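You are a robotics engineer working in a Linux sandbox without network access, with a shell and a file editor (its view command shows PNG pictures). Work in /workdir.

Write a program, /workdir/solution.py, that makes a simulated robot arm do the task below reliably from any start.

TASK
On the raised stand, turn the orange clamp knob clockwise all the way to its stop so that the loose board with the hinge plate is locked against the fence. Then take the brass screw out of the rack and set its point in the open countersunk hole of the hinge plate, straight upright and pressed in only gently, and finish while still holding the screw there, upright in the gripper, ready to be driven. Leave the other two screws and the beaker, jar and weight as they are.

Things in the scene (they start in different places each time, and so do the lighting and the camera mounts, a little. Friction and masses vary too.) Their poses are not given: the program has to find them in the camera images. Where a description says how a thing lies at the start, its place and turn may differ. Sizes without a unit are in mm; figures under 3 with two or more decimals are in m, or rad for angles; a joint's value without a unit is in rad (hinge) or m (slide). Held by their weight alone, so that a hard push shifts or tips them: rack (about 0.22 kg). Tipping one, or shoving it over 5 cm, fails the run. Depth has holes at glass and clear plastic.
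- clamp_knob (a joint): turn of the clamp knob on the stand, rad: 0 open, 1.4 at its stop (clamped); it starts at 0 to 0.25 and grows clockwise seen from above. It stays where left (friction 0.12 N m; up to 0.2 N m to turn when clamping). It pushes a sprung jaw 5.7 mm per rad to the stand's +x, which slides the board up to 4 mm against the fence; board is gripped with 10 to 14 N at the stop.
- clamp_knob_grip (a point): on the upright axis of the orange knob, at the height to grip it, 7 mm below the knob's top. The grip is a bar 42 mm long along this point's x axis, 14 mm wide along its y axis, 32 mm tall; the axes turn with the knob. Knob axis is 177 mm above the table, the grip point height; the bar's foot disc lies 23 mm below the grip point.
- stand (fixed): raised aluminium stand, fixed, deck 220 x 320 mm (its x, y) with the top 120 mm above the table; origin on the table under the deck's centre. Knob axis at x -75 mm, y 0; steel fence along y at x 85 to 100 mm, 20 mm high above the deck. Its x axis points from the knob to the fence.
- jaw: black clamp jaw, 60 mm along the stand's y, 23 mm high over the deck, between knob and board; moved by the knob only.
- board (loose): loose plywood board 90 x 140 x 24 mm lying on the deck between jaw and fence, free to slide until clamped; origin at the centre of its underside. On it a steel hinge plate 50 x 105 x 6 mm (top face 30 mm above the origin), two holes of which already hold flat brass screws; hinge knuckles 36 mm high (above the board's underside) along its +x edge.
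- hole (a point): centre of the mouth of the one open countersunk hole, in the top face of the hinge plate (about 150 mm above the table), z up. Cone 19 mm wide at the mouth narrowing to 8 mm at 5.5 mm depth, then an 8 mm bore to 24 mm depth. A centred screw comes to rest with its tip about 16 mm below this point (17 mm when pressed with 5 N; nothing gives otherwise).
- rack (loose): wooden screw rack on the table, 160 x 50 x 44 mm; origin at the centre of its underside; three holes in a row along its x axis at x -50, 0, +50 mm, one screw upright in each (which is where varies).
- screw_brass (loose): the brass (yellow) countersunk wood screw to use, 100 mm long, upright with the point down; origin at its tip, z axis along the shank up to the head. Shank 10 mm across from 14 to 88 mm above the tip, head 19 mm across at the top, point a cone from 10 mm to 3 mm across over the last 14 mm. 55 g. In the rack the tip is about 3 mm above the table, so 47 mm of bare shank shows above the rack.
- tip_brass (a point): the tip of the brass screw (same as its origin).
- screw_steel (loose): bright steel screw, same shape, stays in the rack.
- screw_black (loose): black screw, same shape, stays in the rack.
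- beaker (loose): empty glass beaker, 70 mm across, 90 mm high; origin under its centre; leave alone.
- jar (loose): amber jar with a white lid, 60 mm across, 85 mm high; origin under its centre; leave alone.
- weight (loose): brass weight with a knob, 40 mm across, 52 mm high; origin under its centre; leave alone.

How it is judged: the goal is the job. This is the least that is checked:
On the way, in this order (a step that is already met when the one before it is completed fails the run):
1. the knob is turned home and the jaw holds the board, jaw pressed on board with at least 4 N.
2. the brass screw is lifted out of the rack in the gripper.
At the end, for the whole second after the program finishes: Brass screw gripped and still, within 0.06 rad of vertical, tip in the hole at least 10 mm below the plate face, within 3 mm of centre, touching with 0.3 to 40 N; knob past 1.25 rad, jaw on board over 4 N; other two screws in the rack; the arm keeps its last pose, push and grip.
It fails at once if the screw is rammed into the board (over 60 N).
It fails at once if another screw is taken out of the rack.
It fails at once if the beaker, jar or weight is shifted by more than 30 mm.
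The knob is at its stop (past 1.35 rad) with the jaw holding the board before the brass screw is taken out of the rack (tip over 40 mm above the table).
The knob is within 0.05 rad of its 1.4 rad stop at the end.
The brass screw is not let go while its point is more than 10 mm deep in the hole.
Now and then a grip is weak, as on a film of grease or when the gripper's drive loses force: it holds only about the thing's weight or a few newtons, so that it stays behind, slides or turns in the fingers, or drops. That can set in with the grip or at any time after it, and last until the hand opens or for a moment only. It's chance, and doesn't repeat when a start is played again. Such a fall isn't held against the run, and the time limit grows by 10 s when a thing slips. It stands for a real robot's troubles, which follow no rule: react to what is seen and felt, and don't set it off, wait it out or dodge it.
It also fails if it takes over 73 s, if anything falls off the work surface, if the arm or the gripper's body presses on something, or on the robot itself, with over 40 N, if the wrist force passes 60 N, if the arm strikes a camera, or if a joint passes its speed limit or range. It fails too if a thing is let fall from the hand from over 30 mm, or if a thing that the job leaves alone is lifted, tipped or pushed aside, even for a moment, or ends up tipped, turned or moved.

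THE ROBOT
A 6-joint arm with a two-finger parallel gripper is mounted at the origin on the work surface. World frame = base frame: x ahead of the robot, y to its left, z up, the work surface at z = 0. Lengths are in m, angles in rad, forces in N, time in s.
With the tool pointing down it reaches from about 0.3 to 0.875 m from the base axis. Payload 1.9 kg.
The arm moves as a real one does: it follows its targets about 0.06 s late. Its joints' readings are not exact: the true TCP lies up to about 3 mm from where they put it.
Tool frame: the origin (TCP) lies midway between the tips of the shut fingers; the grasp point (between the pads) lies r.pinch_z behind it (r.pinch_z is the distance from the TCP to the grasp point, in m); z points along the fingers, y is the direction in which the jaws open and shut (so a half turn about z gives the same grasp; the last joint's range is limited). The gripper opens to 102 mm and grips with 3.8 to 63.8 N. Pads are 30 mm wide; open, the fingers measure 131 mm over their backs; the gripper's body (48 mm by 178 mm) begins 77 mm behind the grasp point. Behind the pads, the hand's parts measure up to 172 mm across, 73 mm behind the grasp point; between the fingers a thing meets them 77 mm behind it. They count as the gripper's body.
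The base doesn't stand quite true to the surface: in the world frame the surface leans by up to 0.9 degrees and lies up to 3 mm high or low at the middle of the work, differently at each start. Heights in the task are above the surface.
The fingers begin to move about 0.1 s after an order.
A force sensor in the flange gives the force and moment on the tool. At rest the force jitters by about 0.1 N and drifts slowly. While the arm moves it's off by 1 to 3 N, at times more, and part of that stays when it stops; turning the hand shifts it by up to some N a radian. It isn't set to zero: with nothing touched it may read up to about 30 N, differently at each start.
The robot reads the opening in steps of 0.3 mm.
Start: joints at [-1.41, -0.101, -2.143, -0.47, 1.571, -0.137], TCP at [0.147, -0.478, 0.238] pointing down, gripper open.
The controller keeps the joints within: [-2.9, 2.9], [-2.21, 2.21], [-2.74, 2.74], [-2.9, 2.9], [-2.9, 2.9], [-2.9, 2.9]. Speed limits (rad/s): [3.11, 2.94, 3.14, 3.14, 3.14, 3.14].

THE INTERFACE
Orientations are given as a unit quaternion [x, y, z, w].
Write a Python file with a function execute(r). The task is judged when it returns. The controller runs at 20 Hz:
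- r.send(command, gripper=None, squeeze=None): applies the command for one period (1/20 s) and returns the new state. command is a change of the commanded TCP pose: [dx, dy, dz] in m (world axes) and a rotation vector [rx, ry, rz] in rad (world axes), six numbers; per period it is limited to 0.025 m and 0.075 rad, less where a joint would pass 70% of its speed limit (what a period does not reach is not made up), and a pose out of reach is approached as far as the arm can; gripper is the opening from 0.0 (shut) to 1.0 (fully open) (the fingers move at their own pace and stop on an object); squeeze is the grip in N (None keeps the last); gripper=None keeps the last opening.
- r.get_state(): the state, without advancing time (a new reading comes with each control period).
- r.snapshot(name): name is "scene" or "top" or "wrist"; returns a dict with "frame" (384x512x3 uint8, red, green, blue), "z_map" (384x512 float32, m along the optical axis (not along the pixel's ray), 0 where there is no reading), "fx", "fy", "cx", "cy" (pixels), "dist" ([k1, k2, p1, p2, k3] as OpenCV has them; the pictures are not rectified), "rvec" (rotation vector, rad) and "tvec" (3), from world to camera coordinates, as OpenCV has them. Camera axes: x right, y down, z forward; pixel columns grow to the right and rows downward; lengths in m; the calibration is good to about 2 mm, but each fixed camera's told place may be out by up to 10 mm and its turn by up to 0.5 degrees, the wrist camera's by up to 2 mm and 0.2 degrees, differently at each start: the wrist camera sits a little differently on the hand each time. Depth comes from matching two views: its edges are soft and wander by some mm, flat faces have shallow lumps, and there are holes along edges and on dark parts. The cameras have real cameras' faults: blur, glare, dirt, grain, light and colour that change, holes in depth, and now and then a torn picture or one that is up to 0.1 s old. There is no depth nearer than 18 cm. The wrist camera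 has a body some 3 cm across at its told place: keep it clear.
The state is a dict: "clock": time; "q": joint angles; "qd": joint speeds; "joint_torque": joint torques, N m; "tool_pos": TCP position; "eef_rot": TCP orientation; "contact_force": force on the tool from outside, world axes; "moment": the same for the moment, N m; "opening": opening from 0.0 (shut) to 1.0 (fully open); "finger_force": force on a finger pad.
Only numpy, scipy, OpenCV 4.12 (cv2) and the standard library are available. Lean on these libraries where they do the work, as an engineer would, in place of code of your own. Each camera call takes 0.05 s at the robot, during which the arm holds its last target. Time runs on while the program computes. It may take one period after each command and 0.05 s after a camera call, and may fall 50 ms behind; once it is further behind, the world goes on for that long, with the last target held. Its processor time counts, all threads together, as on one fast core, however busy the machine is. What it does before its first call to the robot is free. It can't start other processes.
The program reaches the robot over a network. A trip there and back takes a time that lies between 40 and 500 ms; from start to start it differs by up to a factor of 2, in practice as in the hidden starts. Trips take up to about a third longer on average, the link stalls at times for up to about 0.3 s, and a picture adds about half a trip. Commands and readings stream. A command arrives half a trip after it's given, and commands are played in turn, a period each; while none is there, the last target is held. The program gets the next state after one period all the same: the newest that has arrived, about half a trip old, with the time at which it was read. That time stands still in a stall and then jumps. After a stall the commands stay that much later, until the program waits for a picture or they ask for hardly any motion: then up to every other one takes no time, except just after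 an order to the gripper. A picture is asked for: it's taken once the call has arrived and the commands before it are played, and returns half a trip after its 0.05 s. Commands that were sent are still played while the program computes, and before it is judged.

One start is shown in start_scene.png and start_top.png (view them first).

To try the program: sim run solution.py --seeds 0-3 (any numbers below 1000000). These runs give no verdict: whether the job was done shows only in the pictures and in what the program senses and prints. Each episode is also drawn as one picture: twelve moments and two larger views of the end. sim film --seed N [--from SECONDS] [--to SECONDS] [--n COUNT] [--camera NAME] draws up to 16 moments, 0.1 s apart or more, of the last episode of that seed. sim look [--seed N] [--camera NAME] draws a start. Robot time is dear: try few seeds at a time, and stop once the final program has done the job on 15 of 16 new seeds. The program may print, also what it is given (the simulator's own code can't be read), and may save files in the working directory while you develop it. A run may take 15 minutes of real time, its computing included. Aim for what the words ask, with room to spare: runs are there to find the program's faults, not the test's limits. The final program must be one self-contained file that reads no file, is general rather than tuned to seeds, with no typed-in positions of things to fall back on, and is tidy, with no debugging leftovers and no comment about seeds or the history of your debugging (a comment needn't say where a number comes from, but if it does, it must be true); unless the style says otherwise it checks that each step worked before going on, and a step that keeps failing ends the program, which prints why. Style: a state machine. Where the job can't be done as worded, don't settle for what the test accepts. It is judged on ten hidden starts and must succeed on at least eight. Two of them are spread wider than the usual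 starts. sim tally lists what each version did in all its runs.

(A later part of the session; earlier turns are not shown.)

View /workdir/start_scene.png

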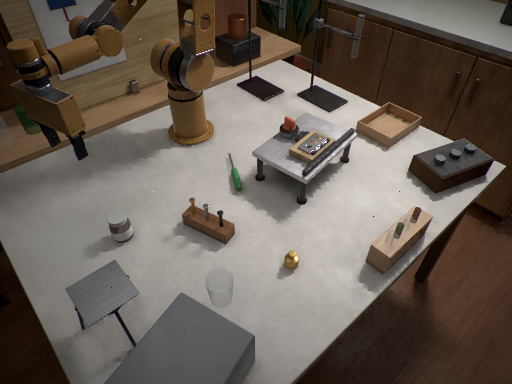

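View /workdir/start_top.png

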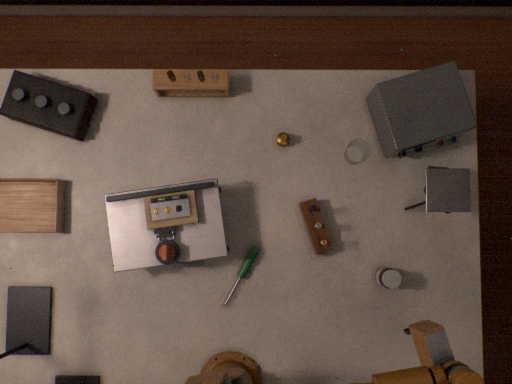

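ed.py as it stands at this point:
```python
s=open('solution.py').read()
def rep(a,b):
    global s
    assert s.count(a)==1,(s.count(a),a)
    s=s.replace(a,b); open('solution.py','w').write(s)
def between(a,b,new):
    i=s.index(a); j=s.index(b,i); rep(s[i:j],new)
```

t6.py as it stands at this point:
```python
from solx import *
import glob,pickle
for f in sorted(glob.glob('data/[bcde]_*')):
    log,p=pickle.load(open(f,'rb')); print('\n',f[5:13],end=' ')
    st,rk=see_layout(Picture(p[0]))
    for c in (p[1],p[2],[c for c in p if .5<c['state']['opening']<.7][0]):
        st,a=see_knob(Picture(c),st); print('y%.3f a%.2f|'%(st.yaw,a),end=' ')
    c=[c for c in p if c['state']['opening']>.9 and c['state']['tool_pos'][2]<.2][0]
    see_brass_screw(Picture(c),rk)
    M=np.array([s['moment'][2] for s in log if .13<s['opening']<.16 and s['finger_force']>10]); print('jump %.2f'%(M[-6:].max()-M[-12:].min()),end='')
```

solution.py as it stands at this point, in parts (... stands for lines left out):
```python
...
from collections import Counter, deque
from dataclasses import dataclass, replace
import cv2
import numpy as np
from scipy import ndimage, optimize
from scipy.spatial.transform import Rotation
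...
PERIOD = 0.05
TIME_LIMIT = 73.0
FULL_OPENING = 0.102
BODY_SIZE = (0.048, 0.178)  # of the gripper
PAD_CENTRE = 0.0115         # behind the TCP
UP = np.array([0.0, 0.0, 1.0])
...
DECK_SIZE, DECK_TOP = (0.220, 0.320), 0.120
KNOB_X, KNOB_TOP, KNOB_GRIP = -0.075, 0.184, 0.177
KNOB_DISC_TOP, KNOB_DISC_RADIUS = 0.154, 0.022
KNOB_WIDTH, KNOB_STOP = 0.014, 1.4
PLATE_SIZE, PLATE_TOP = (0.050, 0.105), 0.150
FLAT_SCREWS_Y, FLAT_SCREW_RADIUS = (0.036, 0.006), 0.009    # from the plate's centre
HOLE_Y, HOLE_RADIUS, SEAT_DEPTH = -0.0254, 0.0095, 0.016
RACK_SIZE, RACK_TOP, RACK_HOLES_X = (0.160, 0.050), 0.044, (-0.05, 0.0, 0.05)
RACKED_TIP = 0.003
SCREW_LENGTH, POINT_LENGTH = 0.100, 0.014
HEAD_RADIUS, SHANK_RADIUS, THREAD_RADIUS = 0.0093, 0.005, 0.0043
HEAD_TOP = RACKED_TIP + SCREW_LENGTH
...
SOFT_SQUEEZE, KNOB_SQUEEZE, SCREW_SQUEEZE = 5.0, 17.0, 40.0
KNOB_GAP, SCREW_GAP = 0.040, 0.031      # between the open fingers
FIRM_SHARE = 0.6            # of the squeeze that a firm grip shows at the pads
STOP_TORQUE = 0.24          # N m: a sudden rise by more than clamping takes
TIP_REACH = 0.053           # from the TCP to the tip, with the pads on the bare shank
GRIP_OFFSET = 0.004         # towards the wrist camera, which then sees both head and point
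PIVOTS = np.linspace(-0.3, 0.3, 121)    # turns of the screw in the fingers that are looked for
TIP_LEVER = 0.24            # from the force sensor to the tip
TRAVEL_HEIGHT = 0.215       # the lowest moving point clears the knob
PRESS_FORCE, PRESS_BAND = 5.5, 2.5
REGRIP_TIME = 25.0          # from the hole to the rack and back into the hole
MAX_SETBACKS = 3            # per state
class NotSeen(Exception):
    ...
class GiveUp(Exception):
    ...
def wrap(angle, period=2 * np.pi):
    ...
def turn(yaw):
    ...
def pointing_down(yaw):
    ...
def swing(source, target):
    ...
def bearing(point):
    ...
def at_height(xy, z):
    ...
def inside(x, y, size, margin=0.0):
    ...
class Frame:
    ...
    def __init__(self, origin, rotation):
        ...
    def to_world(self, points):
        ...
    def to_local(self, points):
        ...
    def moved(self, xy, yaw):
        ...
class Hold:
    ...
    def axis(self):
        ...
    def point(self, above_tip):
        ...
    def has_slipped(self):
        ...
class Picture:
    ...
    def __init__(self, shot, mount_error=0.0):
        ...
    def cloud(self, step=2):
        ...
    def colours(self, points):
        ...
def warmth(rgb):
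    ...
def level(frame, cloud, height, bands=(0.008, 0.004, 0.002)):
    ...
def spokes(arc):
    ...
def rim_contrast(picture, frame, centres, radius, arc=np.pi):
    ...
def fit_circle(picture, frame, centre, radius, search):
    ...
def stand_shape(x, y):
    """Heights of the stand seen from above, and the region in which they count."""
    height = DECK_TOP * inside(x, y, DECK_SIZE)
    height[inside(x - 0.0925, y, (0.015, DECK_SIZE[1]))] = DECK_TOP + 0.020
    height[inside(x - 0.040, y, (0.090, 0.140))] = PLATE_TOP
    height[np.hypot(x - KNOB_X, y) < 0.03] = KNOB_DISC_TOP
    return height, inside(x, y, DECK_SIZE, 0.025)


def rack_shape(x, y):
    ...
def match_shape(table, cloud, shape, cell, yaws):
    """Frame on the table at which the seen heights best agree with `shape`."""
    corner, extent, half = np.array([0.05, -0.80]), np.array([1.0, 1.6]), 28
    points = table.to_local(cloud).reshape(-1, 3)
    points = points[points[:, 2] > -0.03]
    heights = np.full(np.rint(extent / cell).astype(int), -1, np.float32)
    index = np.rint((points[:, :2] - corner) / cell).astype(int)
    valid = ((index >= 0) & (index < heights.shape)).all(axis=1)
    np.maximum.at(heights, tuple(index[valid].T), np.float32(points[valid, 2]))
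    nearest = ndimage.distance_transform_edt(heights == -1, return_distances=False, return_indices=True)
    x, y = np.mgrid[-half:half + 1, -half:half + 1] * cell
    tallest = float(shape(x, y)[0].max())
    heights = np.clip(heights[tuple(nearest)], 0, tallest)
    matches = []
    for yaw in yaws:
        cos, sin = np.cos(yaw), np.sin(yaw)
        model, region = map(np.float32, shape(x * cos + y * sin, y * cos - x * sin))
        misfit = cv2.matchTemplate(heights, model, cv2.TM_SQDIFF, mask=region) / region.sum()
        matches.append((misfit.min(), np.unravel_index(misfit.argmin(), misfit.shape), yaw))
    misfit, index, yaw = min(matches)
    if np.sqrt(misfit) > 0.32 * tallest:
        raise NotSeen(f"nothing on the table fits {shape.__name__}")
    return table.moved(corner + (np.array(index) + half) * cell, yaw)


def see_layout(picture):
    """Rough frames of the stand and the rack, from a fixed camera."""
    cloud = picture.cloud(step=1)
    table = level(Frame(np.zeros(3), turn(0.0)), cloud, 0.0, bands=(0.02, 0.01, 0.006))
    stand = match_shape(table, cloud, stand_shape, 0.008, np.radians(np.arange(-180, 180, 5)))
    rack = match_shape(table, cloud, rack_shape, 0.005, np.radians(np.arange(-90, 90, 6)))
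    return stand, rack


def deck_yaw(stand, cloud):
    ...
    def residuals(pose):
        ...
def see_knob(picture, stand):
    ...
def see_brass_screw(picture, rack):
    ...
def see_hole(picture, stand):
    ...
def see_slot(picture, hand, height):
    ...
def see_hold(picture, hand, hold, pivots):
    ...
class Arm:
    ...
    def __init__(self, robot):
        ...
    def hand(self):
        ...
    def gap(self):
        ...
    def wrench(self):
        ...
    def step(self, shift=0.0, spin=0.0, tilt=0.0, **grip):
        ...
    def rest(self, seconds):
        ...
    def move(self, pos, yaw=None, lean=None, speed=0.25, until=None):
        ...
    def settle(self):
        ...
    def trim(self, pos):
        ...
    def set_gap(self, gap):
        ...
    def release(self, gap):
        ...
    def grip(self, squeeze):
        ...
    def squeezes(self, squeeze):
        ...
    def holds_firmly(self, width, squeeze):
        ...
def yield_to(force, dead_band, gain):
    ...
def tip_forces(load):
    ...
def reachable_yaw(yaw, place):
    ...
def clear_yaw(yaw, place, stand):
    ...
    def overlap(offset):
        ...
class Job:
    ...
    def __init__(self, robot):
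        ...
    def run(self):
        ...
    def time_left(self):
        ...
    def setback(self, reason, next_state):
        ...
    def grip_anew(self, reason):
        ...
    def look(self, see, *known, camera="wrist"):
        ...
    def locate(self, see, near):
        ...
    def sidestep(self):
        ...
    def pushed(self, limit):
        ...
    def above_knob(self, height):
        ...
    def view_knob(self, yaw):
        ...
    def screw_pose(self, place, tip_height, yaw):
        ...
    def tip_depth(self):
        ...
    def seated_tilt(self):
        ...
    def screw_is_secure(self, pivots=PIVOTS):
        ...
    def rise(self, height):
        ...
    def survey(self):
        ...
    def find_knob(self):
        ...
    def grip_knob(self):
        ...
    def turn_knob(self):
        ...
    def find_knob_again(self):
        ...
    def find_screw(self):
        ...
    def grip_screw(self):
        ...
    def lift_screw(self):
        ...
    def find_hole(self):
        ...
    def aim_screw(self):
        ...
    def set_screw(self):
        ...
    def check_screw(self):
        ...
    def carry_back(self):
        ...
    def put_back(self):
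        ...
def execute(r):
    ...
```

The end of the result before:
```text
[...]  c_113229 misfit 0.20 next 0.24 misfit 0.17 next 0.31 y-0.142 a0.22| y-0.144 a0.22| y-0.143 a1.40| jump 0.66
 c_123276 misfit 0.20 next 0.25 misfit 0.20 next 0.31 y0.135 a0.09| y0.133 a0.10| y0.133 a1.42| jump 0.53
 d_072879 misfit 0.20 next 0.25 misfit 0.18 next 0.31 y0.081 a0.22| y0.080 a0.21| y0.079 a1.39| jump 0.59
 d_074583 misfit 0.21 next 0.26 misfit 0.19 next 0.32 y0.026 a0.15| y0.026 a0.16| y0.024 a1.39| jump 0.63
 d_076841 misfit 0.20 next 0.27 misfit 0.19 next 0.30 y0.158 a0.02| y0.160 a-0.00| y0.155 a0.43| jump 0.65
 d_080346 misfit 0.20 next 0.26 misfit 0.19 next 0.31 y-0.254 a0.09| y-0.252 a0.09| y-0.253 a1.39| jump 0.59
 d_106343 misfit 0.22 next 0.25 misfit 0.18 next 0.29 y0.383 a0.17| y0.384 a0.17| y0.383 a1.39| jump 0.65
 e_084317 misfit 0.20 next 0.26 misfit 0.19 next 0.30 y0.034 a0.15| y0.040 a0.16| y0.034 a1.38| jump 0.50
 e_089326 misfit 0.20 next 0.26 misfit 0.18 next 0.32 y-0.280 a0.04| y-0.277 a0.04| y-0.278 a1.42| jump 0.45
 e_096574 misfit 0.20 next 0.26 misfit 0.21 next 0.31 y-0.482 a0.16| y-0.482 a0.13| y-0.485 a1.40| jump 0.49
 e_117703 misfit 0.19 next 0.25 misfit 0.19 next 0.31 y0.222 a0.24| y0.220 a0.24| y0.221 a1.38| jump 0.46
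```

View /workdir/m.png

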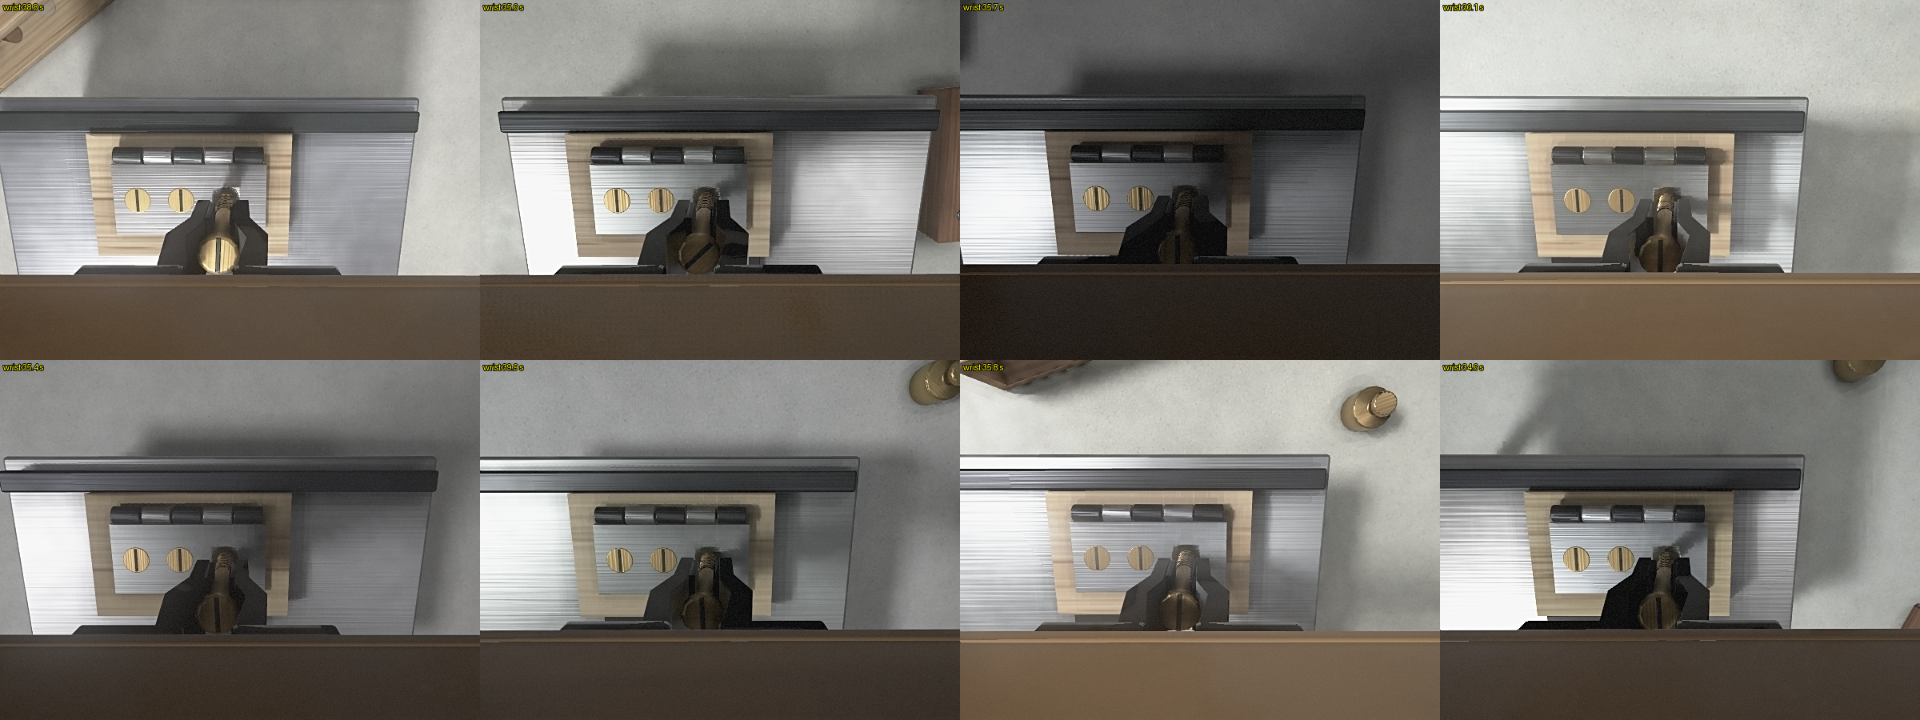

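```bash
cd /workdir; python3 - <<'E'
from ed import *
rep("    return height, inside(x, y, DECK_SIZE, 0.025)","    soft_edge = inside(x, y, DECK_SIZE, 0.012) & ~inside(x, y, DECK_SIZE, -0.004)\n    return height, inside(x, y, DECK_SIZE, 0.03) & ~soft_edge")
rep("    rack = match_shape(","    local = stand.to_local(cloud)\n    cloud[inside(local[..., 0], local[..., 1], DECK_SIZE, 0.012)] = np.nan\n    rack = match_shape(")
rep("0.32 * tallest","0.28 * tallest")
E
sed -e 's/^        matches.append.*/&; ALL.append(misfit)/' -e 's/^    matches = \[\]/&; ALL=[]/' -e 's/^    if np.sqrt(misfit)/    A=np.min(ALL,0); A[max(0,index[0]-14):index[0]+15,max(0,index[1]-14):index[1]+15]=1; print("misfit %.2f next %.2f flip %.2f y%.2f"%(np.sqrt(misfit)\/tallest,A.min()**.5\/tallest,min([m[0] for m in matches if abs(wrap(m[2]-yaw))>1.4])**.5\/tallest,yaw),end=" ")\n&/' solution.py > solx.py; python3 t6.py
```

```text

 b_067481 misfit 0.10 next 0.21 flip 0.12 y0.44 misfit 0.19 next 0.31 flip 0.34 y-0.21 y0.393 a0.10| y0.394 a0.11| y0.393 a1.40| jump 0.57
 b_082804 misfit 0.08 next 0.22 flip 0.11 y-0.61 misfit 0.19 next 0.25 flip 0.25 y0.21 y-0.563 a0.04| y-0.564 a0.04| y-0.562 a1.40| jump 0.55
 b_087529 misfit 0.09 next 0.21 flip 0.11 y0.00 misfit 0.20 next 0.28 flip 0.30 y-0.73 y0.025 a0.00| y0.028 a0.01| y0.027 a1.39| jump 0.46
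 b_089940 misfit 0.09 next 0.23 flip 0.12 y0.17 misfit 0.16 next 0.31 flip 0.34 y-0.31 y0.196 a0.03| y0.196 a0.06| y0.196 a1.42| jump 0.56
 b_094009 misfit 0.08 next 0.21 flip 0.11 y0.00 misfit 0.18 next 0.28 flip 0.31 y-0.73 y0.029 a0.17| y0.032 a0.19| y0.029 a1.38| jump 0.56
 b_107101 misfit 0.08 next 0.22 flip 0.11 y-0.26 misfit 0.18 next 0.29 flip 0.30 y-0.84 y-0.269 a0.02| y-0.267 a0.00| y-0.269 a1.38| jump 0.59
 c_074482 misfit 0.10 next 0.22 flip 0.12 y-0.52 misfit 0.18 next 0.30 flip 0.31 y-0.42 y-0.519 a0.03| y-0.515 a0.03| y-0.516 a1.41| jump 0.51
 c_075197 misfit 0.11 next 0.23 flip 0.13 y0.61 misfit 0.19 next 0.30 flip 0.33 y-0.42 y0.564 a0.23| y0.567 a0.22| y0.566 a1.39| jump 0.54
 c_087529 misfit 0.09 next 0.21 flip 0.11 y0.00 misfit 0.20 next 0.28 flip 0.30 y-0.73 y0.027 a0.01| y0.028 a0.01| y0.032 a1.40| jump 0.62
 c_092589 misfit 0.10 next 0.23 flip 0.12 y-0.35 misfit 0.18 next 0.30 flip 0.31 y0.10 y-0.396 a0.19| y-0.395 a0.21| y-0.396 a1.41| jump 0.58
 c_094553 misfit 0.11 next 0.22 flip 0.13 y0.17 misfit 0.19 next 0.28 flip 0.30 y0.10 y0.125 a0.04| y0.129 a0.04| y0.127 a1.41| jump 0.57
 c_112979 misfit 0.07 next 0.22 flip 0.10 y0.00 misfit 0.19 next 0.25 flip 0.30 y0.52 y0.024 a0.08| y0.024 a0.13| y0.021 a1.39| jump 0.58
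 c_113229 misfit 0.09 next 0.22 flip 0.11 y-0.17 misfit 0.17 next 0.27 flip 0.28 y-0.42 y-0.142 a0.22| y-0.144 a0.22| y-0.143 a1.40| jump 0.66
 c_123276 misfit 0.09 next 0.22 flip 0.11 y0.17 misfit 0.20 next 0.27 flip 0.31 y-0.21 y0.135 a0.09| y0.133 a0.10| y0.133 a1.42| jump 0.53
 d_072879 misfit 0.09 next 0.22 flip 0.11 y0.09 misfit 0.18 next 0.29 flip 0.30 y0.52 y0.081 a0.22| y0.080 a0.21| y0.079 a1.39| jump 0.59
 d_074583 misfit 0.09 next 0.22 flip 0.12 y0.00 misfit 0.19 next 0.29 flip 0.29 y0.42 y0.026 a0.15| y0.026 a0.16| y0.024 a1.39| jump 0.63
 d_076841 misfit 0.09 next 0.23 flip 0.12 y0.17 misfit 0.19 next 0.30 flip 0.30 y0.63 y0.158 a0.02| y0.160 a-0.00| y0.155 a0.43| jump 0.65
 d_080346 misfit 0.10 next 0.21 flip 0.11 y-0.26 misfit 0.19 next 0.29 flip 0.31 y0.73 y-0.254 a0.09| y-0.252 a0.09| y-0.253 a1.39| jump 0.59
 d_106343 misfit 0.10 next 0.22 flip 0.13 y0.44 misfit 0.18 next 0.29 flip 0.34 y-0.21 y0.383 a0.17| y0.384 a0.17| y0.383 a1.39| jump 0.65
 e_084317 misfit 0.09 next 0.23 flip 0.11 y0.00 misfit 0.19 next 0.28 flip 0.33 y-0.31 y0.035 a0.15| y0.040 a0.16| y0.034 a1.38| jump 0.50
 e_089326 misfit 0.08 next 0.22 flip 0.11 y-0.26 misfit 0.18 next 0.28 flip 0.28 y0.52 y-0.280 a0.04| y-0.277 a0.04| y-0.278 a1.42| jump 0.45
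 e_096574 misfit 0.09 next 0.23 flip 0.12 y-0.52 misfit 0.21 next 0.26 flip 0.30 y-0.10 y-0.482 a0.16| y-0.482 a0.13| y-0.485 a1.40| jump 0.49
 e_117703 misfit 0.09 next 0.22 flip 0.11 y0.26 misfit 0.19 next 0.30 flip 0.30 y-0.42 y0.222 a0.24| y0.220 a0.24| y0.221 a1.38| jump 0.46
```

```bash
cd /workdir; python3 - <<'E'
from ed import *
rep("    cloud[inside(local[..., 0], local[..., 1], DECK_SIZE, 0.012)] = np.nan\n","    on_stand = inside(local[..., 0], local[..., 1], DECK_SIZE, 0.015)\n    cloud[on_stand] = stand.to_world(at_height(local[on_stand], 0.0))   # the rack may be right beside it\n")
rep("    soft_edge =","    height[inside(x - KNOB_X, y, (0.042, KNOB_WIDTH))] = KNOB_GRIP\n    soft_edge =")
E
sed -e 's/^        matches.append.*/&; ALL.append(misfit)/' -e 's/^    matches = \[\]/&; ALL=[]/' -e 's/^    if np.sqrt(misfit)/    A=np.min(ALL,0); A[max(0,index[0]-14):index[0]+15,max(0,index[1]-14):index[1]+15]=1; print("misfit %.3f next %.2f flip %.3f y%.2f"%(np.sqrt(misfit)\/tallest,A.min()**.5\/tallest,min([m[0] for m in matches if abs(wrap(m[2]-yaw))>1.4])**.5\/tallest,yaw),end=" ")\n&/' solution.py > solx.py; python3 t6.py | cut -c1-125
```

```bash
cd /workdir; sed -n '1,/^class Job/p' solution.py
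```

```text

 b_067481 misfit 0.087 next 0.18 flip 0.108 y0.44 misfit 0.193 next 0.31 flip 0.363 y-0.21 y0.393 a0.10| y0.394 a0.11| y0.393
 b_082804 misfit 0.072 next 0.19 flip 0.100 y-0.61 misfit 0.192 next 0.31 flip 0.354 y0.21 y-0.563 a0.04| y-0.564 a0.04| y-0.
 b_087529 misfit 0.077 next 0.19 flip 0.102 y0.00 misfit 0.195 next 0.30 flip 0.369 y-0.73 y0.025 a0.00| y0.028 a0.01| y0.027
 b_089940 misfit 0.079 next 0.20 flip 0.105 y0.17 misfit 0.161 next 0.31 flip 0.354 y-0.31 y0.196 a0.03| y0.196 a0.06| y0.196
 b_094009 misfit 0.073 next 0.18 flip 0.096 y0.00 misfit 0.178 next 0.30 flip 0.354 y-0.73 y0.029 a0.17| y0.032 a0.19| y0.029
 b_107101 misfit 0.070 next 0.20 flip 0.099 y-0.26 misfit 0.180 next 0.32 flip 0.347 y-0.84 y-0.269 a0.02| y-0.267 a0.00| y-0
 c_074482 misfit 0.084 next 0.19 flip 0.104 y-0.52 misfit 0.181 next 0.32 flip 0.348 y-0.42 y-0.519 a0.03| y-0.515 a0.03| y-0
 c_075197 misfit 0.096 next 0.20 flip 0.116 y0.61 misfit 0.192 next 0.30 flip 0.353 y-0.42 y0.564 a0.23| y0.567 a0.22| y0.566
 c_087529 misfit 0.077 next 0.19 flip 0.102 y0.00 misfit 0.195 next 0.30 flip 0.369 y-0.73 y0.027 a0.01| y0.028 a0.01| y0.032
 c_092589 misfit 0.091 next 0.20 flip 0.112 y-0.35 misfit 0.176 next 0.30 flip 0.364 y0.10 y-0.396 a0.19| y-0.395 a0.21| y-0.
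 c_094553 misfit 0.101 next 0.20 flip 0.118 y0.17 misfit 0.192 next 0.32 flip 0.365 y0.10 y0.125 a0.04| y0.129 a0.04| y0.127 
 c_112979 misfit 0.061 next 0.19 flip 0.091 y0.00 misfit 0.186 next 0.31 flip 0.359 y0.52 y0.024 a0.08| y0.024 a0.13| y0.021 
 c_113229 misfit 0.083 next 0.19 flip 0.101 y-0.17 misfit 0.173 next 0.31 flip 0.359 y-0.42 y-0.142 a0.22| y-0.144 a0.22| y-0
 c_123276 misfit 0.075 next 0.19 flip 0.098 y0.17 misfit 0.201 next 0.31 flip 0.362 y-0.21 y0.135 a0.09| y0.133 a0.10| y0.133
 d_072879 misfit 0.084 next 0.19 flip 0.102 y0.09 misfit 0.179 next 0.31 flip 0.362 y0.52 y0.081 a0.22| y0.080 a0.21| y0.079 
 d_074583 misfit 0.077 next 0.20 flip 0.103 y0.00 misfit 0.195 next 0.32 flip 0.350 y0.42 y0.026 a0.15| y0.026 a0.16| y0.024 
 d_076841 misfit 0.083 next 0.20 flip 0.106 y0.17 misfit 0.190 next 0.30 flip 0.376 y0.63 y0.158 a0.02| y0.160 a-0.00| y0.155
 d_080346 misfit 0.084 next 0.19 flip 0.103 y-0.26 misfit 0.193 next 0.31 flip 0.344 y0.73 y-0.254 a0.09| y-0.252 a0.09| y-0.
 d_106343 misfit 0.088 next 0.19 flip 0.112 y0.44 misfit 0.177 next 0.29 flip 0.356 y-0.21 y0.383 a0.17| y0.384 a0.17| y0.383
 e_084317 misfit 0.076 next 0.20 flip 0.101 y0.00 misfit 0.192 next 0.30 flip 0.349 y-0.31 y0.035 a0.15| y0.040 a0.16| y0.034
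 e_089326 misfit 0.070 next 0.19 flip 0.096 y-0.26 misfit 0.178 next 0.32 flip 0.365 y0.52 y-0.280 a0.04| y-0.277 a0.04| y-0.
 e_096574 misfit 0.081 next 0.20 flip 0.105 y-0.52 misfit 0.210 next 0.31 flip 0.366 y-0.10 y-0.482 a0.16| y-0.482 a0.13| y-0
 e_117703 misfit 0.083 next 0.19 flip 0.102 y0.26 misfit 0.186 next 0.31 flip 0.369 y-0.42 y0.222 a0.24| y0.220 a0.24| y0.221
```

```text
"""Clamp the board with the orange knob, then set the brass screw in the hinge plate.

A state machine (class Job). The top camera finds the stand and the rack roughly, the
wrist camera measures each part from close by, and the force sensor ends the turn of
the knob and the setting of the screw. Units: m, rad, N, s.
"""
from collections import Counter, deque
from dataclasses import dataclass, replace

import cv2
import numpy as np
from scipy import ndimage, optimize
from scipy.spatial.transform import Rotation

cv2.setNumThreads(1)

PERIOD = 0.05
TIME_LIMIT = 73.0
FULL_OPENING = 0.102
BODY_SIZE = (0.048, 0.178)  # of the gripper
PAD_CENTRE = 0.0115         # behind the TCP
UP = np.array([0.0, 0.0, 1.0])

# The parts. Heights are above the table.
DECK_SIZE, DECK_TOP = (0.220, 0.320), 0.120
KNOB_X, KNOB_TOP, KNOB_GRIP = -0.075, 0.184, 0.177
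KNOB_DISC_TOP, KNOB_DISC_RADIUS = 0.154, 0.022
KNOB_WIDTH, KNOB_STOP = 0.014, 1.4
PLATE_SIZE, PLATE_TOP = (0.050, 0.105), 0.150
FLAT_SCREWS_Y, FLAT_SCREW_RADIUS = (0.036, 0.006), 0.009    # from the plate's centre
HOLE_Y, HOLE_RADIUS, SEAT_DEPTH = -0.0254, 0.0095, 0.016
RACK_SIZE, RACK_TOP, RACK_HOLES_X = (0.160, 0.050), 0.044, (-0.05, 0.0, 0.05)
RACKED_TIP = 0.003
SCREW_LENGTH, POINT_LENGTH = 0.100, 0.014
HEAD_RADIUS, SHANK_RADIUS, THREAD_RADIUS = 0.0093, 0.005, 0.0043
HEAD_TOP = RACKED_TIP + SCREW_LENGTH

# How the job is done.
SOFT_SQUEEZE, KNOB_SQUEEZE, SCREW_SQUEEZE = 5.0, 17.0, 40.0
KNOB_GAP, SCREW_GAP = 0.040, 0.031      # between the open fingers
FIRM_SHARE = 0.6            # of the squeeze that a firm grip shows at the pads
STOP_TORQUE = 0.24          # N m: a sudden rise by more than clamping takes
TIP_REACH = 0.053           # from the TCP to the tip, with the pads on the bare shank
GRIP_OFFSET = 0.004         # towards the wrist camera, which then sees both head and point
PIVOTS = np.linspace(-0.3, 0.3, 121)    # turns of the screw in the fingers that are looked for
TIP_LEVER = 0.24            # from the force sensor to the tip
TRAVEL_HEIGHT = 0.215       # the lowest moving point clears the knob
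PRESS_FORCE, PRESS_BAND = 5.5, 2.5
REGRIP_TIME = 25.0          # from the hole to the rack and back into the hole
MAX_SETBACKS = 3            # per state


class NotSeen(Exception):
    """A picture does not show what was looked for."""


class GiveUp(Exception):
    """The job cannot be finished."""


# ---------------------------------------------------------------- geometry

def wrap(angle, period=2 * np.pi):
    return (angle + period / 2) % period - period / 2


def turn(yaw):
    return Rotation.from_rotvec(yaw * UP)


def pointing_down(yaw):
    return turn(yaw) * Rotation.from_rotvec([np.pi, 0.0, 0.0])


def swing(source, target):
    """Rotation vector of the shortest turn from one direction to another."""
    return Rotation.align_vectors([target], [source])[0].as_rotvec()


def bearing(point):
    return np.arctan2(point[1], point[0])


def at_height(xy, z):
    xy = np.asarray(xy, float)[..., :2]
    return np.concatenate([xy, np.full_like(xy[..., :1], z)], axis=-1)


def inside(x, y, size, margin=0.0):
    return (abs(x) < size[0] / 2 + margin) & (abs(y) < size[1] / 2 + margin)


class Frame:
    """An origin and axes in the world."""

    def __init__(self, origin, rotation):
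        self.origin, self.rotation = np.array(origin, float), rotation
        self.axes = rotation.as_matrix()
        self.normal, self.yaw = self.axes[:, 2], bearing(self.axes[:, 0])

    def to_world(self, points):
        return np.asarray(points) @ self.axes.T + self.origin

    def to_local(self, points):
        return (np.asarray(points) - self.origin) @ self.axes

    def moved(self, xy, yaw):
        return Frame(self.to_world(at_height(xy, 0.0)), self.rotation * turn(yaw))


@dataclass
class Hold:
    """The screw in the hand's frame (origin at the TCP, the tool's x, z up the fingers)."""
    x: float = GRIP_OFFSET  # where the pads closed on the shank
    slot_end: float = 0.0   # along x from the head's centre, as seen then
    slide: float = 0.0      # since then: upwards through the pads
    pivot: float = 0.0      # since then: about the pads' normal

    @property
    def axis(self):
        return np.array([np.sin(self.pivot), 0.0, np.cos(self.pivot)])

    def point(self, above_tip):
        along = above_tip - TIP_REACH - PAD_CENTRE + self.slide
        return np.array([self.x, 0.0, PAD_CENTRE]) + along * self.axis

    def has_slipped(self):
        """True if slide or pivot is beyond what the camera's scatter explains."""
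        return abs(self.slide) > 0.003 or abs(self.pivot) > 0.03


# ---------------------------------------------------------------- vision

class Picture:
    """A snapshot. `mount_error` (camera axes) corrects the camera's told place."""

    def __init__(self, shot, mount_error=0.0):
        self.rgb, self.depth = np.float32(shot["frame"]), shot["z_map"]
        self.matrix = np.array([[shot["fx"], 0, shot["cx"]], [0, shot["fy"], shot["cy"]], [0, 0, 1]])
        self.dist = np.asarray(shot["dist"], float)
        rotation = Rotation.from_rotvec(np.ravel(shot["rvec"])).inv()
        self.camera = Frame(-rotation.apply(np.ravel(shot["tvec"]) - mount_error), rotation)

    def cloud(self, step=2):
        """World point of every `step`-th pixel, NaN where there is no depth."""
        v, u = np.mgrid[:self.depth.shape[0]:step, :self.depth.shape[1]:step]
        pixels = np.float32(np.dstack([u, v]))
        rays = cv2.undistortPoints(pixels.reshape(-1, 1, 2), self.matrix, self.dist)
        depth = np.where(self.depth[v, u] > 0, self.depth[v, u], np.nan)
        return self.camera.to_world(at_height(rays.reshape(pixels.shape), 1.0) * depth[..., None])

    def colours(self, points):
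        """Colours seen at a 2-D array of world points."""
        local = self.camera.to_local(points)
        flat = local[..., :2] / local[..., 2:]
        r2 = flat[..., :1] ** 2 + flat[..., 1:] ** 2
        k1, k2, _, _, k3 = self.dist
        flat *= 1 + r2 * (k1 + r2 * (k2 + r2 * k3))
        pixels = np.float32(flat * np.diag(self.matrix)[:2] + self.matrix[:2, 2])
        return cv2.remap(self.rgb, pixels, None, cv2.INTER_LINEAR, borderMode=cv2.BORDER_REPLICATE)


def warmth(rgb):
    """Near 0 for grey things; large for brass, wood and orange, in light or shade."""
    return (rgb[..., 0] - rgb[..., 2]) / (rgb[..., 0] + rgb[..., 2] + 20)


def level(frame, cloud, height, bands=(0.008, 0.004, 0.002)):
    """`frame`, lifted and tilted so that the large face near `height` lies just there."""
    points = frame.to_local(cloud[::2, ::2]).reshape(-1, 3) - height * UP
    points = points[abs(points[:, 2]) < 0.03]
    if len(points) < 300:
        raise NotSeen("no level face")
    design = at_height(points, 1.0)
    counts, edges = np.histogram(points[:, 2], 15, (-0.03, 0.03))
    plane = (edges[counts.argmax()] + 0.002) * UP
    for band in bands:
        near = abs(design @ plane - points[:, 2]) < band
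        plane = np.linalg.lstsq(design[near], points[near, 2], rcond=None)[0]
    tilt = Rotation.from_rotvec([plane[1], -plane[0], 0.0])
    return Frame(frame.to_world(plane[2] * UP), frame.rotation * tilt)


def spokes(arc):
    """Level unit vectors, evenly spread within `arc` of +x."""
    angles = np.linspace(-arc, arc, 81)[1::2]
    return at_height(np.c_[np.cos(angles), np.sin(angles)], 0.0)


def rim_contrast(picture, frame, centres, radius, arc=np.pi):
    """How clear an edge lies on level circles about `centres`, within `arc` of +x."""
    inner, outer = (picture.colours(frame.to_world(centres[:, None] + spokes(arc) * (radius + side)))
                    for side in (-0.0005, 0.0005))
    jump = np.log((inner + 15) / (outer + 15))
    shade = jump.mean(axis=2, keepdims=True)
    edge = abs(shade[..., 0]) + 2 * np.linalg.norm(jump - shade, axis=2)
    return np.sqrt(edge).mean(axis=1)


def fit_circle(picture, frame, centre, radius, search):
    """Centre and contrast of the level circle within `search` of `centre`."""
    for span, step in ((search, 0.0005), (0.0004, 0.0001)):
        offsets = np.mgrid[-span:span + 1e-9:step, -span:span + 1e-9:step]
        centres = centre + at_height(offsets.reshape(2, -1).T, 0.0)
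        contrast = rim_contrast(picture, frame, centres, radius)
        centre = centres[contrast.argmax()]
    return centre, contrast.max()


def stand_shape(x, y):
    """Heights of the stand seen from above, and the region in which they count."""
    height = DECK_TOP * inside(x, y, DECK_SIZE)
    height[inside(x - 0.0925, y, (0.015, DECK_SIZE[1]))] = DECK_TOP + 0.020
    height[inside(x - 0.040, y, (0.090, 0.140))] = PLATE_TOP
    height[np.hypot(x - KNOB_X, y) < 0.03] = KNOB_DISC_TOP
    height[inside(x - KNOB_X, y, (0.042, KNOB_WIDTH))] = KNOB_GRIP
    soft_edge = inside(x, y, DECK_SIZE, 0.012) & ~inside(x, y, DECK_SIZE, -0.004)
    return height, inside(x, y, DECK_SIZE, 0.03) & ~soft_edge


def rack_shape(x, y):
    """Heights of the rack seen from above (screws cut short), and where they count."""
    height = RACK_TOP * inside(x, y, RACK_SIZE)
    for hole_x in RACK_HOLES_X:
        height[np.hypot(x - hole_x, y) < HEAD_RADIUS] = 0.07
    return height, inside(x, y, RACK_SIZE, 0.015)


def match_shape(table, cloud, shape, cell, yaws):
    """Frame on the table at which the seen heights best agree with `shape`."""
    corner, extent, half = np.array([0.05, -0.80]), np.array([1.0, 1.6]), 28
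    points = table.to_local(cloud).reshape(-1, 3)
    points = points[points[:, 2] > -0.03]
    heights = np.full(np.rint(extent / cell).astype(int), -1, np.float32)
    index = np.rint((points[:, :2] - corner) / cell).astype(int)
    valid = ((index >= 0) & (index < heights.shape)).all(axis=1)
    np.maximum.at(heights, tuple(index[valid].T), np.float32(points[valid, 2]))
    nearest = ndimage.distance_transform_edt(heights == -1, return_distances=False, return_indices=True)
    x, y = np.mgrid[-half:half + 1, -half:half + 1] * cell
    tallest = float(shape(x, y)[0].max())
    heights = np.clip(heights[tuple(nearest)], 0, tallest)
    matches = []
    for yaw in yaws:
        cos, sin = np.cos(yaw), np.sin(yaw)
        model, region = map(np.float32, shape(x * cos + y * sin, y * cos - x * sin))
        misfit = cv2.matchTemplate(heights, model, cv2.TM_SQDIFF, mask=region) / region.sum()
        matches.append((misfit.min(), np.unravel_index(misfit.argmin(), misfit.shape), yaw))
    misfit, index, yaw = min(matches)
    if np.sqrt(misfit) > 0.28 * tallest:
        raise NotSeen(f"nothing on the table fits {shape.__name__}")
    return table.moved(corner + (np.array(index) + half) * cell, yaw)


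def see_layout(picture):
    """Rough frames of the stand and the rack, from a fixed camera."""
    cloud = picture.cloud(step=1)
    table = level(Frame(np.zeros(3), turn(0.0)), cloud, 0.0, bands=(0.02, 0.01, 0.006))
    stand = match_shape(table, cloud, stand_shape, 0.008, np.radians(np.arange(-180, 180, 5)))
    local = stand.to_local(cloud)
    on_stand = inside(local[..., 0], local[..., 1], DECK_SIZE, 0.015)
    cloud[on_stand] = stand.to_world(at_height(local[on_stand], 0.0))   # the rack may be right beside it
    rack = match_shape(table, cloud, rack_shape, 0.005, np.radians(np.arange(-90, 90, 6)))
    return stand, rack


def deck_yaw(stand, cloud):
    """How far the deck's outline is turned against the frame `stand`."""
    points = stand.to_local(cloud)
    beside_table = ndimage.binary_dilation(points[..., 2] < 0.06, iterations=2)
    outline = points[beside_table & (abs(points[..., 2] - DECK_TOP) < 0.005)]
    if len(outline) < 40:
        raise NotSeen("the deck's edges are hidden")

    def residuals(pose):
        local = turn(-pose[2]).apply(outline - at_height(pose, 0.0))
        distances = (abs(local[:, :2]) - np.array(DECK_SIZE) / 2).max(axis=1)
        return np.r_[distances, pose[:2]]       # the last two keep it from sliding along a lone edge

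    return optimize.least_squares(residuals, np.zeros(3), loss="soft_l1", f_scale=0.001, max_nfev=30).x[2]


def see_knob(picture, stand):
    """The stand's frame, measured from close by, and the turn of the knob."""
    cloud = picture.cloud()
    stand = level(stand, cloud, DECK_TOP)
    points = stand.to_local(cloud)
    blobs, _ = ndimage.label((abs(points[..., 2] - KNOB_TOP) < 0.007) & (warmth(picture.rgb[::2, ::2]) > 0.12)
                             & (np.hypot(points[..., 0] - KNOB_X, points[..., 1]) < 0.06))
    sizes = np.bincount(blobs.ravel())
    bar = points[(blobs > 0) & (sizes[blobs] > 30)]     # without specks from the fingers' edges
    if len(bar) < 120:
        raise NotSeen("no orange bar on the stand")
    middle = bar.mean(axis=0)
    length = np.linalg.svd((bar - middle)[:, :2], full_matrices=False)[2][0]
    axis, contrast = fit_circle(picture, stand, at_height(middle, KNOB_DISC_TOP),
                                KNOB_DISC_RADIUS, 0.005)
    if contrast < 0.5:
        raise NotSeen("no disc under the knob's bar")
    yaw = deck_yaw(stand.moved(axis - [KNOB_X, 0.0, 0.0], 0.0), cloud)
    angle = wrap(yaw - bearing(length) - KNOB_STOP / 2, np.pi) + KNOB_STOP / 2
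    return stand.moved(axis - turn(yaw).apply([KNOB_X, 0.0, 0.0]), yaw), angle


def see_brass_screw(picture, rack):
    """Frame on the table under the brass screw, x along the rack."""
    cloud = picture.cloud()
    rack = level(rack, cloud, 0.0)
    points = rack.to_local(cloud)
    near = inside(points[..., 0], points[..., 1], RACK_SIZE, 0.02)
    blobs, count = ndimage.label(near & (abs(points[..., 2] - HEAD_TOP) < 0.007))
    tint = warmth(picture.rgb[::2, ::2])
    grey = np.median(tint[abs(points[..., 2]) < 0.003])
    heads = [(np.median(tint[blob]) - grey, points[blob].mean(axis=0))
             for blob in (blobs == n + 1 for n in range(count)) if blob.sum() > 40]
    heads.sort(key=lambda head: -head[0])
    tints = [head[0] for head in heads] + [0.0, 0.0]
    if tints[0] < max(tints[1], 0.0) + 0.1:
        raise NotSeen("no brass screw in the rack")
    head, contrast = fit_circle(picture, rack, at_height(heads[0][1], HEAD_TOP), HEAD_RADIUS, 0.004)
    if contrast < 0.35:
        raise NotSeen("the brass screw's head is unclear")
    return rack.moved(head, 0.0)


def see_hole(picture, stand):
    """Frame on the table under the open hole, with the stand's axes."""
    stand = level(stand, picture.cloud(), DECK_TOP)
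    cell = 0.001
    x, y = np.mgrid[-30:26, -60:61] * cell
    pattern = 0.6 * ~inside(x, y, PLATE_SIZE)
    for screw_y in FLAT_SCREWS_Y:
        pattern[np.hypot(x, y - screw_y) < FLAT_SCREW_RADIUS] = 1.0
    grid = at_height(np.dstack(np.mgrid[-20:86, -150:151]) * cell, PLATE_TOP)
    match = cv2.matchTemplate(warmth(picture.colours(stand.to_world(grid))),
                              np.float32(pattern), cv2.TM_CCOEFF_NORMED)
    if match.max() < 0.5:
        raise NotSeen("no hinge plate on the stand")
    plate = grid[np.unravel_index(match.argmax(), match.shape)] - [x[0, 0], y[0, 0], 0.0]
    far, near = (fit_circle(picture, stand, plate + [0.0, screw_y, 0.0], FLAT_SCREW_RADIUS, 0.003)[0]
                 for screw_y in FLAT_SCREWS_Y)
    pitch = np.linalg.norm(far - near)
    hole = near + (far - near) / pitch * (HOLE_Y - FLAT_SCREWS_Y[1])
    bore, face = np.median(picture.colours(stand.to_world(
        [hole + radius * spokes(np.pi) for radius in (0.0015, HOLE_RADIUS + 0.004)])), axis=(1, 2))
    if abs(pitch - np.ptp(FLAT_SCREWS_Y)) > 0.0015 or bore > 0.85 * face:
        raise NotSeen("no open hole in line with the flat screws")
    return stand.moved(hole, 0.0)


def see_slot(picture, hand, height):
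    """The near end of the slot in the held screw's head, in the hand's frame at `height`."""
    grid = at_height(np.dstack(np.mgrid[-30:80, -28:29]) * 0.00025, height)
    rgb = picture.colours(hand.to_world(grid))
    brass = cv2.GaussianBlur(np.log(rgb[..., 0] + 15) + warmth(rgb), (0, 0), 1)
    groove = cv2.morphologyEx(brass, cv2.MORPH_BLACKHAT, cv2.getStructuringElement(cv2.MORPH_ELLIPSE, (17, 17)))
    groove[abs(grid[..., 1]) > 0.003] = 0
    blobs, count = ndimage.label(groove > max(0.12, 0.5 * np.percentile(groove, 99)))
    strengths = np.bincount(blobs.ravel(), groove.ravel() ** 2)[1:]
    if count == 0 or strengths.max() < 4.0:
        raise NotSeen("no screw head between the fingers")
    slot = grid[blobs == strengths.argmax() + 1]
    return np.array([slot[:, 0].max(), slot[:, 1].mean(), height])


def see_hold(picture, hand, hold, pivots):
    """How the screw sits now: of the poses that put the slot where it is seen, the one
    that also puts the point's outline on an edge."""
    eye = hand.to_local(picture.camera.origin)
    sight = see_slot(picture, hand, hold.point(SCREW_LENGTH)[2]) - eye
    across = np.array([sight[2], 0.0, -sight[0]])
    holds = []
    for pivot in pivots:
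        turned = replace(hold, slide=0.0, pivot=pivot)
        miss = turned.point(SCREW_LENGTH) + hold.slot_end * np.cross([0, 1, 0], turned.axis) - eye
        holds.append(replace(turned, slide=-(miss @ across) / (turned.axis @ across)))
    shoulders = np.array([each.point(POINT_LENGTH) for each in holds])
    return holds[rim_contrast(picture, hand, shoulders, THREAD_RADIUS, arc=1.2).argmax()]


# ---------------------------------------------------------------- motion

class Arm:
    """Keeps the commanded pose: a position, and a hand that points down with a yaw and a lean."""

    def __init__(self, robot):
        self.robot, self.state = robot, robot.get_state()
        self.fresh = True       # False while the link stalls
        hand = self.hand
        self.pos, self.yaw = hand.origin, hand.yaw
        self.lean = (hand.rotation * turn(-self.yaw)).as_rotvec()

    @property
    def hand(self):
        """The hand's frame as the joints read it."""
        tool = Rotation.from_quat(self.state["eef_rot"])
        return Frame(self.state["tool_pos"], tool * pointing_down(0.0).inv())

    @property
    def gap(self):
        return self.state["opening"] * FULL_OPENING

    @property
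    def wrench(self):
        return np.r_[self.state["contact_force"], self.state["moment"]]

    def step(self, shift=0.0, spin=0.0, tilt=0.0, **grip):
        """Changes position, yaw and lean during one period."""
        before = Rotation.from_rotvec(self.lean) * turn(self.yaw)
        shift = shift + np.zeros(3)
        self.pos, self.yaw, self.lean = self.pos + shift, self.yaw + spin, self.lean + tilt
        change = Rotation.from_rotvec(self.lean) * turn(self.yaw) * before.inv()
        state = self.robot.send(np.r_[shift, change.as_rotvec()], **grip)
        self.fresh, self.state = state["clock"] > self.state["clock"], state

    def rest(self, seconds):
        """Holds still for that many seconds' worth of new readings; returns their mean wrench."""
        readings = []
        while len(readings) < round(seconds / PERIOD):
            self.step()
            if self.fresh:
                readings.append(self.wrench)
        return np.mean(readings, axis=0)

    def move(self, pos, yaw=None, lean=None, speed=0.25, until=None):
        """Moves smoothly, on an arc about the base. Returns False if `until()` ended it early."""
        spin = 0.0 if yaw is None else yaw - self.yaw
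        tilt = np.zeros(3) if lean is None else lean - self.lean
        start, end = (np.array([np.hypot(p[0], p[1]), bearing(p), p[2]]) for p in (self.pos, pos))
        distance = np.linalg.norm((end - start) * [1.0, max(start[0], end[0]), 1.0])
        last_joint = abs(spin - (end - start)[1])
        seconds = max(0.2, distance / speed, np.sqrt(distance / 0.15),
                      (abs(spin) + np.linalg.norm(tilt)) / 0.75, last_joint / 0.95)
        t = np.linspace(0, 1, int(np.ceil(seconds / PERIOD)) + 1)
        progress = t ** 3 * (10 - 15 * t + 6 * t ** 2)
        for done, share in zip(progress[1:], np.diff(progress)):
            radius, angle, z = start + done * (end - start)
            self.step([radius * np.cos(angle), radius * np.sin(angle), z] - self.pos, share * spin, share * tilt)
            if until:
                if not self.fresh:
                    self.rest(PERIOD)
                if until():
                    return False
        return True

    def settle(self):
        """Waits until the arm has arrived and stands still."""
        calm = 0
        for _ in range(40):
            self.rest(PERIOD)
            arrived = np.linalg.norm(self.state["tool_pos"] - self.pos) < 0.008
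            calm = calm + 1 if arrived and abs(self.state["qd"]).max() < 0.01 else 0
            if calm == 3:
                return
        if not arrived:
            raise GiveUp("the arm cannot reach its target")

    def trim(self, pos):
        """Takes out what joint friction has left of the way to `pos`."""
        self.settle()
        error = pos - self.state["tool_pos"]
        if np.linalg.norm(error) > 0.0005:
            self.move(self.pos + 0.7 * error)
            self.settle()

    def set_gap(self, gap):
        self.step(gripper=gap / FULL_OPENING)

    def release(self, gap):
        self.set_gap(gap)
        for _ in range(40):
            self.rest(PERIOD)
            if self.gap > gap - 0.004:
                return
        raise GiveUp("the fingers do not open")

    def grip(self, squeeze):
        self.step(gripper=0.0, squeeze=squeeze)
        self.rest(0.4)
        for _ in range(10):
            gap = self.gap
            self.rest(0.15)
            if gap - self.gap < 0.0004:
                return

    def squeezes(self, squeeze):
        return self.state["finger_force"] > FIRM_SHARE * squeeze

    def holds_firmly(self, width, squeeze):
        return abs(self.gap - width) < 0.002 and self.squeezes(squeeze)


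def yield_to(force, dead_band, gain):
    """One period's shift that relieves `force`."""
    size = np.linalg.norm(force)
    return force / size * min(gain * (size - dead_band), 0.0003) if size > dead_band else np.zeros(3)


def tip_forces(load):
    """Upward force on the tip, and the side force, which the moment shows more finely."""
    return load[2], np.array([-load[4], load[3], 0.0]) / TIP_LEVER


def reachable_yaw(yaw, place):
    """`yaw` or the same grasp half a turn on, whichever keeps the last joint well in range."""
    yaw = bearing(place) + wrap(yaw - bearing(place))
    excess = yaw - bearing(place)
    return yaw if abs(excess) < 1.9 else yaw - np.sign(excess) * np.pi


def clear_yaw(yaw, place, stand):
    """The yaw nearest to `yaw` at which the gripper's body over `place` keeps off the stand."""
    x, y = np.mgrid[-0.1:0.101:0.005, -0.1:0.101:0.005]
    body = at_height(np.dstack([x, y])[inside(x, y, BODY_SIZE, 0.01)], 0.0)

    def overlap(offset):
        local = stand.to_local(place + turn(yaw + offset).apply(body))
        return inside(local[:, 0], local[:, 1], DECK_SIZE).sum()

    return yaw + min((0.0, 0.25, -0.25, 0.5, -0.5, 0.75, -0.75), key=overlap)


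# ---------------------------------------------------------------- the job

class Job:
```

```bash
cd /workdir; python3 - <<'E'
from ed import *
rep("np.histogram(points[:, 2], 15, (-0.03, 0.03))","np.histogram(points[:, 2], 60, (-0.03, 0.03))")
rep("(edges[counts.argmax()] + 0.002) * UP",'edges[np.convolve(counts, np.ones(5), "same").argmax()] * UP')
rep("KNOB_DISC_TOP),\n                                KNOB_DISC_RADIUS","KNOB_DISC_TOP), KNOB_DISC_RADIUS")
E
python3 t6.py >/dev/null; sim run solution.py --seeds 200-207 | grep -v -E '^ +[0-9.]+ s  |printed'
```

```text
seed 200: ran (33.72 s, 0.19 s of it while the program computed)
  peaks (forces smoothed over 0.04 s; joint_speed as a share of its limit): {'wrist_N': 13.81, 'joint_speed': 0.56}
             stop felt at 1.41 rad, knob seen at 1.39 rad
    Done: point 15.7 mm deep, 0.012 rad from upright, pressed with 5.4 N.
seed 201: ran (36.2 s, 0.2 s of it while the program computed)
  peaks (forces smoothed over 0.04 s; joint_speed as a share of its limit): {'wrist_N': 12.26, 'joint_speed': 0.55}
             stop felt at 1.40 rad, knob seen at 1.42 rad
    Done: point 16.4 mm deep, 0.009 rad from upright, pressed with 5.8 N.
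seed 202: ran (32.69 s, 0.19 s of it while the program computed)
  peaks (forces smoothed over 0.04 s; joint_speed as a share of its limit): {'wrist_N': 40.55, 'joint_speed': 0.56}
             stop felt at 1.41 rad, knob seen at 1.41 rad
             the screw has slipped or the grip is weak
    Stopped in carry_back: the arm cannot reach its target.
seed 203: ran (35.83 s, 0.19 s of it while the program computed)
  peaks (forces smoothed over 0.04 s; joint_speed as a share of its limit): {'wrist_N': 13.4, 'joint_speed': 0.49}
             stop felt at 1.41 rad, knob seen at 1.39 rad
    Done: point 16.5 mm deep, 0.007 rad from upright, pressed with 5.6 N.
seed 204: ran (36.47 s, 0.17 s of it while the program computed)
  peaks (forces smoothed over 0.04 s; joint_speed as a share of its limit): {'wrist_N': 12.68, 'joint_speed': 0.46}
             stop felt at 1.41 rad, knob seen at 1.39 rad
    Done: point 14.2 mm deep, 0.013 rad from upright, pressed with 6.3 N.
seed 205: ran (33.31 s, 0.18 s of it while the program computed)
  peaks (forces smoothed over 0.04 s; joint_speed as a share of its limit): {'wrist_N': 10.86, 'joint_speed': 0.55}
             stop felt at 1.41 rad, knob seen at 1.39 rad
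    Done: point 15.8 mm deep, 0.005 rad from upright, pressed with 5.1 N.
seed 206: ran (35.3 s, 0.2 s of it while the program computed)
  peaks (forces smoothed over 0.04 s; joint_speed as a share of its limit): {'wrist_N': 12.19, 'joint_speed': 0.56}
             stop felt at 1.41 rad, knob seen at 1.40 rad
    Done: point 15.1 mm deep, 0.008 rad from upright, pressed with 5.6 N.
seed 207: ran (31.64 s, 0.2 s of it while the program computed)
  peaks (forces smoothed over 0.04 s; joint_speed as a share of its limit): {'wrist_N': 13.77, 'joint_speed': 0.55}
             stop felt at 1.41 rad, knob seen at 1.39 rad
    Done: point 15.8 mm deep, 0.011 rad from upright, pressed with 5.8 N.
seed 200 drawn, picture: /workdir/pics/film_57_200.png
seed 201 drawn, picture: /workdir/pics/film_57_201.png
seed 202 drawn, picture: /workdir/pics/film_57_202.png
seed 203 drawn, picture: /workdir/pics/film_57_203.png
seed 204 drawn, picture: /workdir/pics/film_57_204.png
seed 205 drawn, picture: /workdir/pics/film_57_205.png
seed 206 drawn, picture: /workdir/pics/film_57_206.png
seed 207 drawn, picture: /workdir/pics/film_57_207.png
8 run
```

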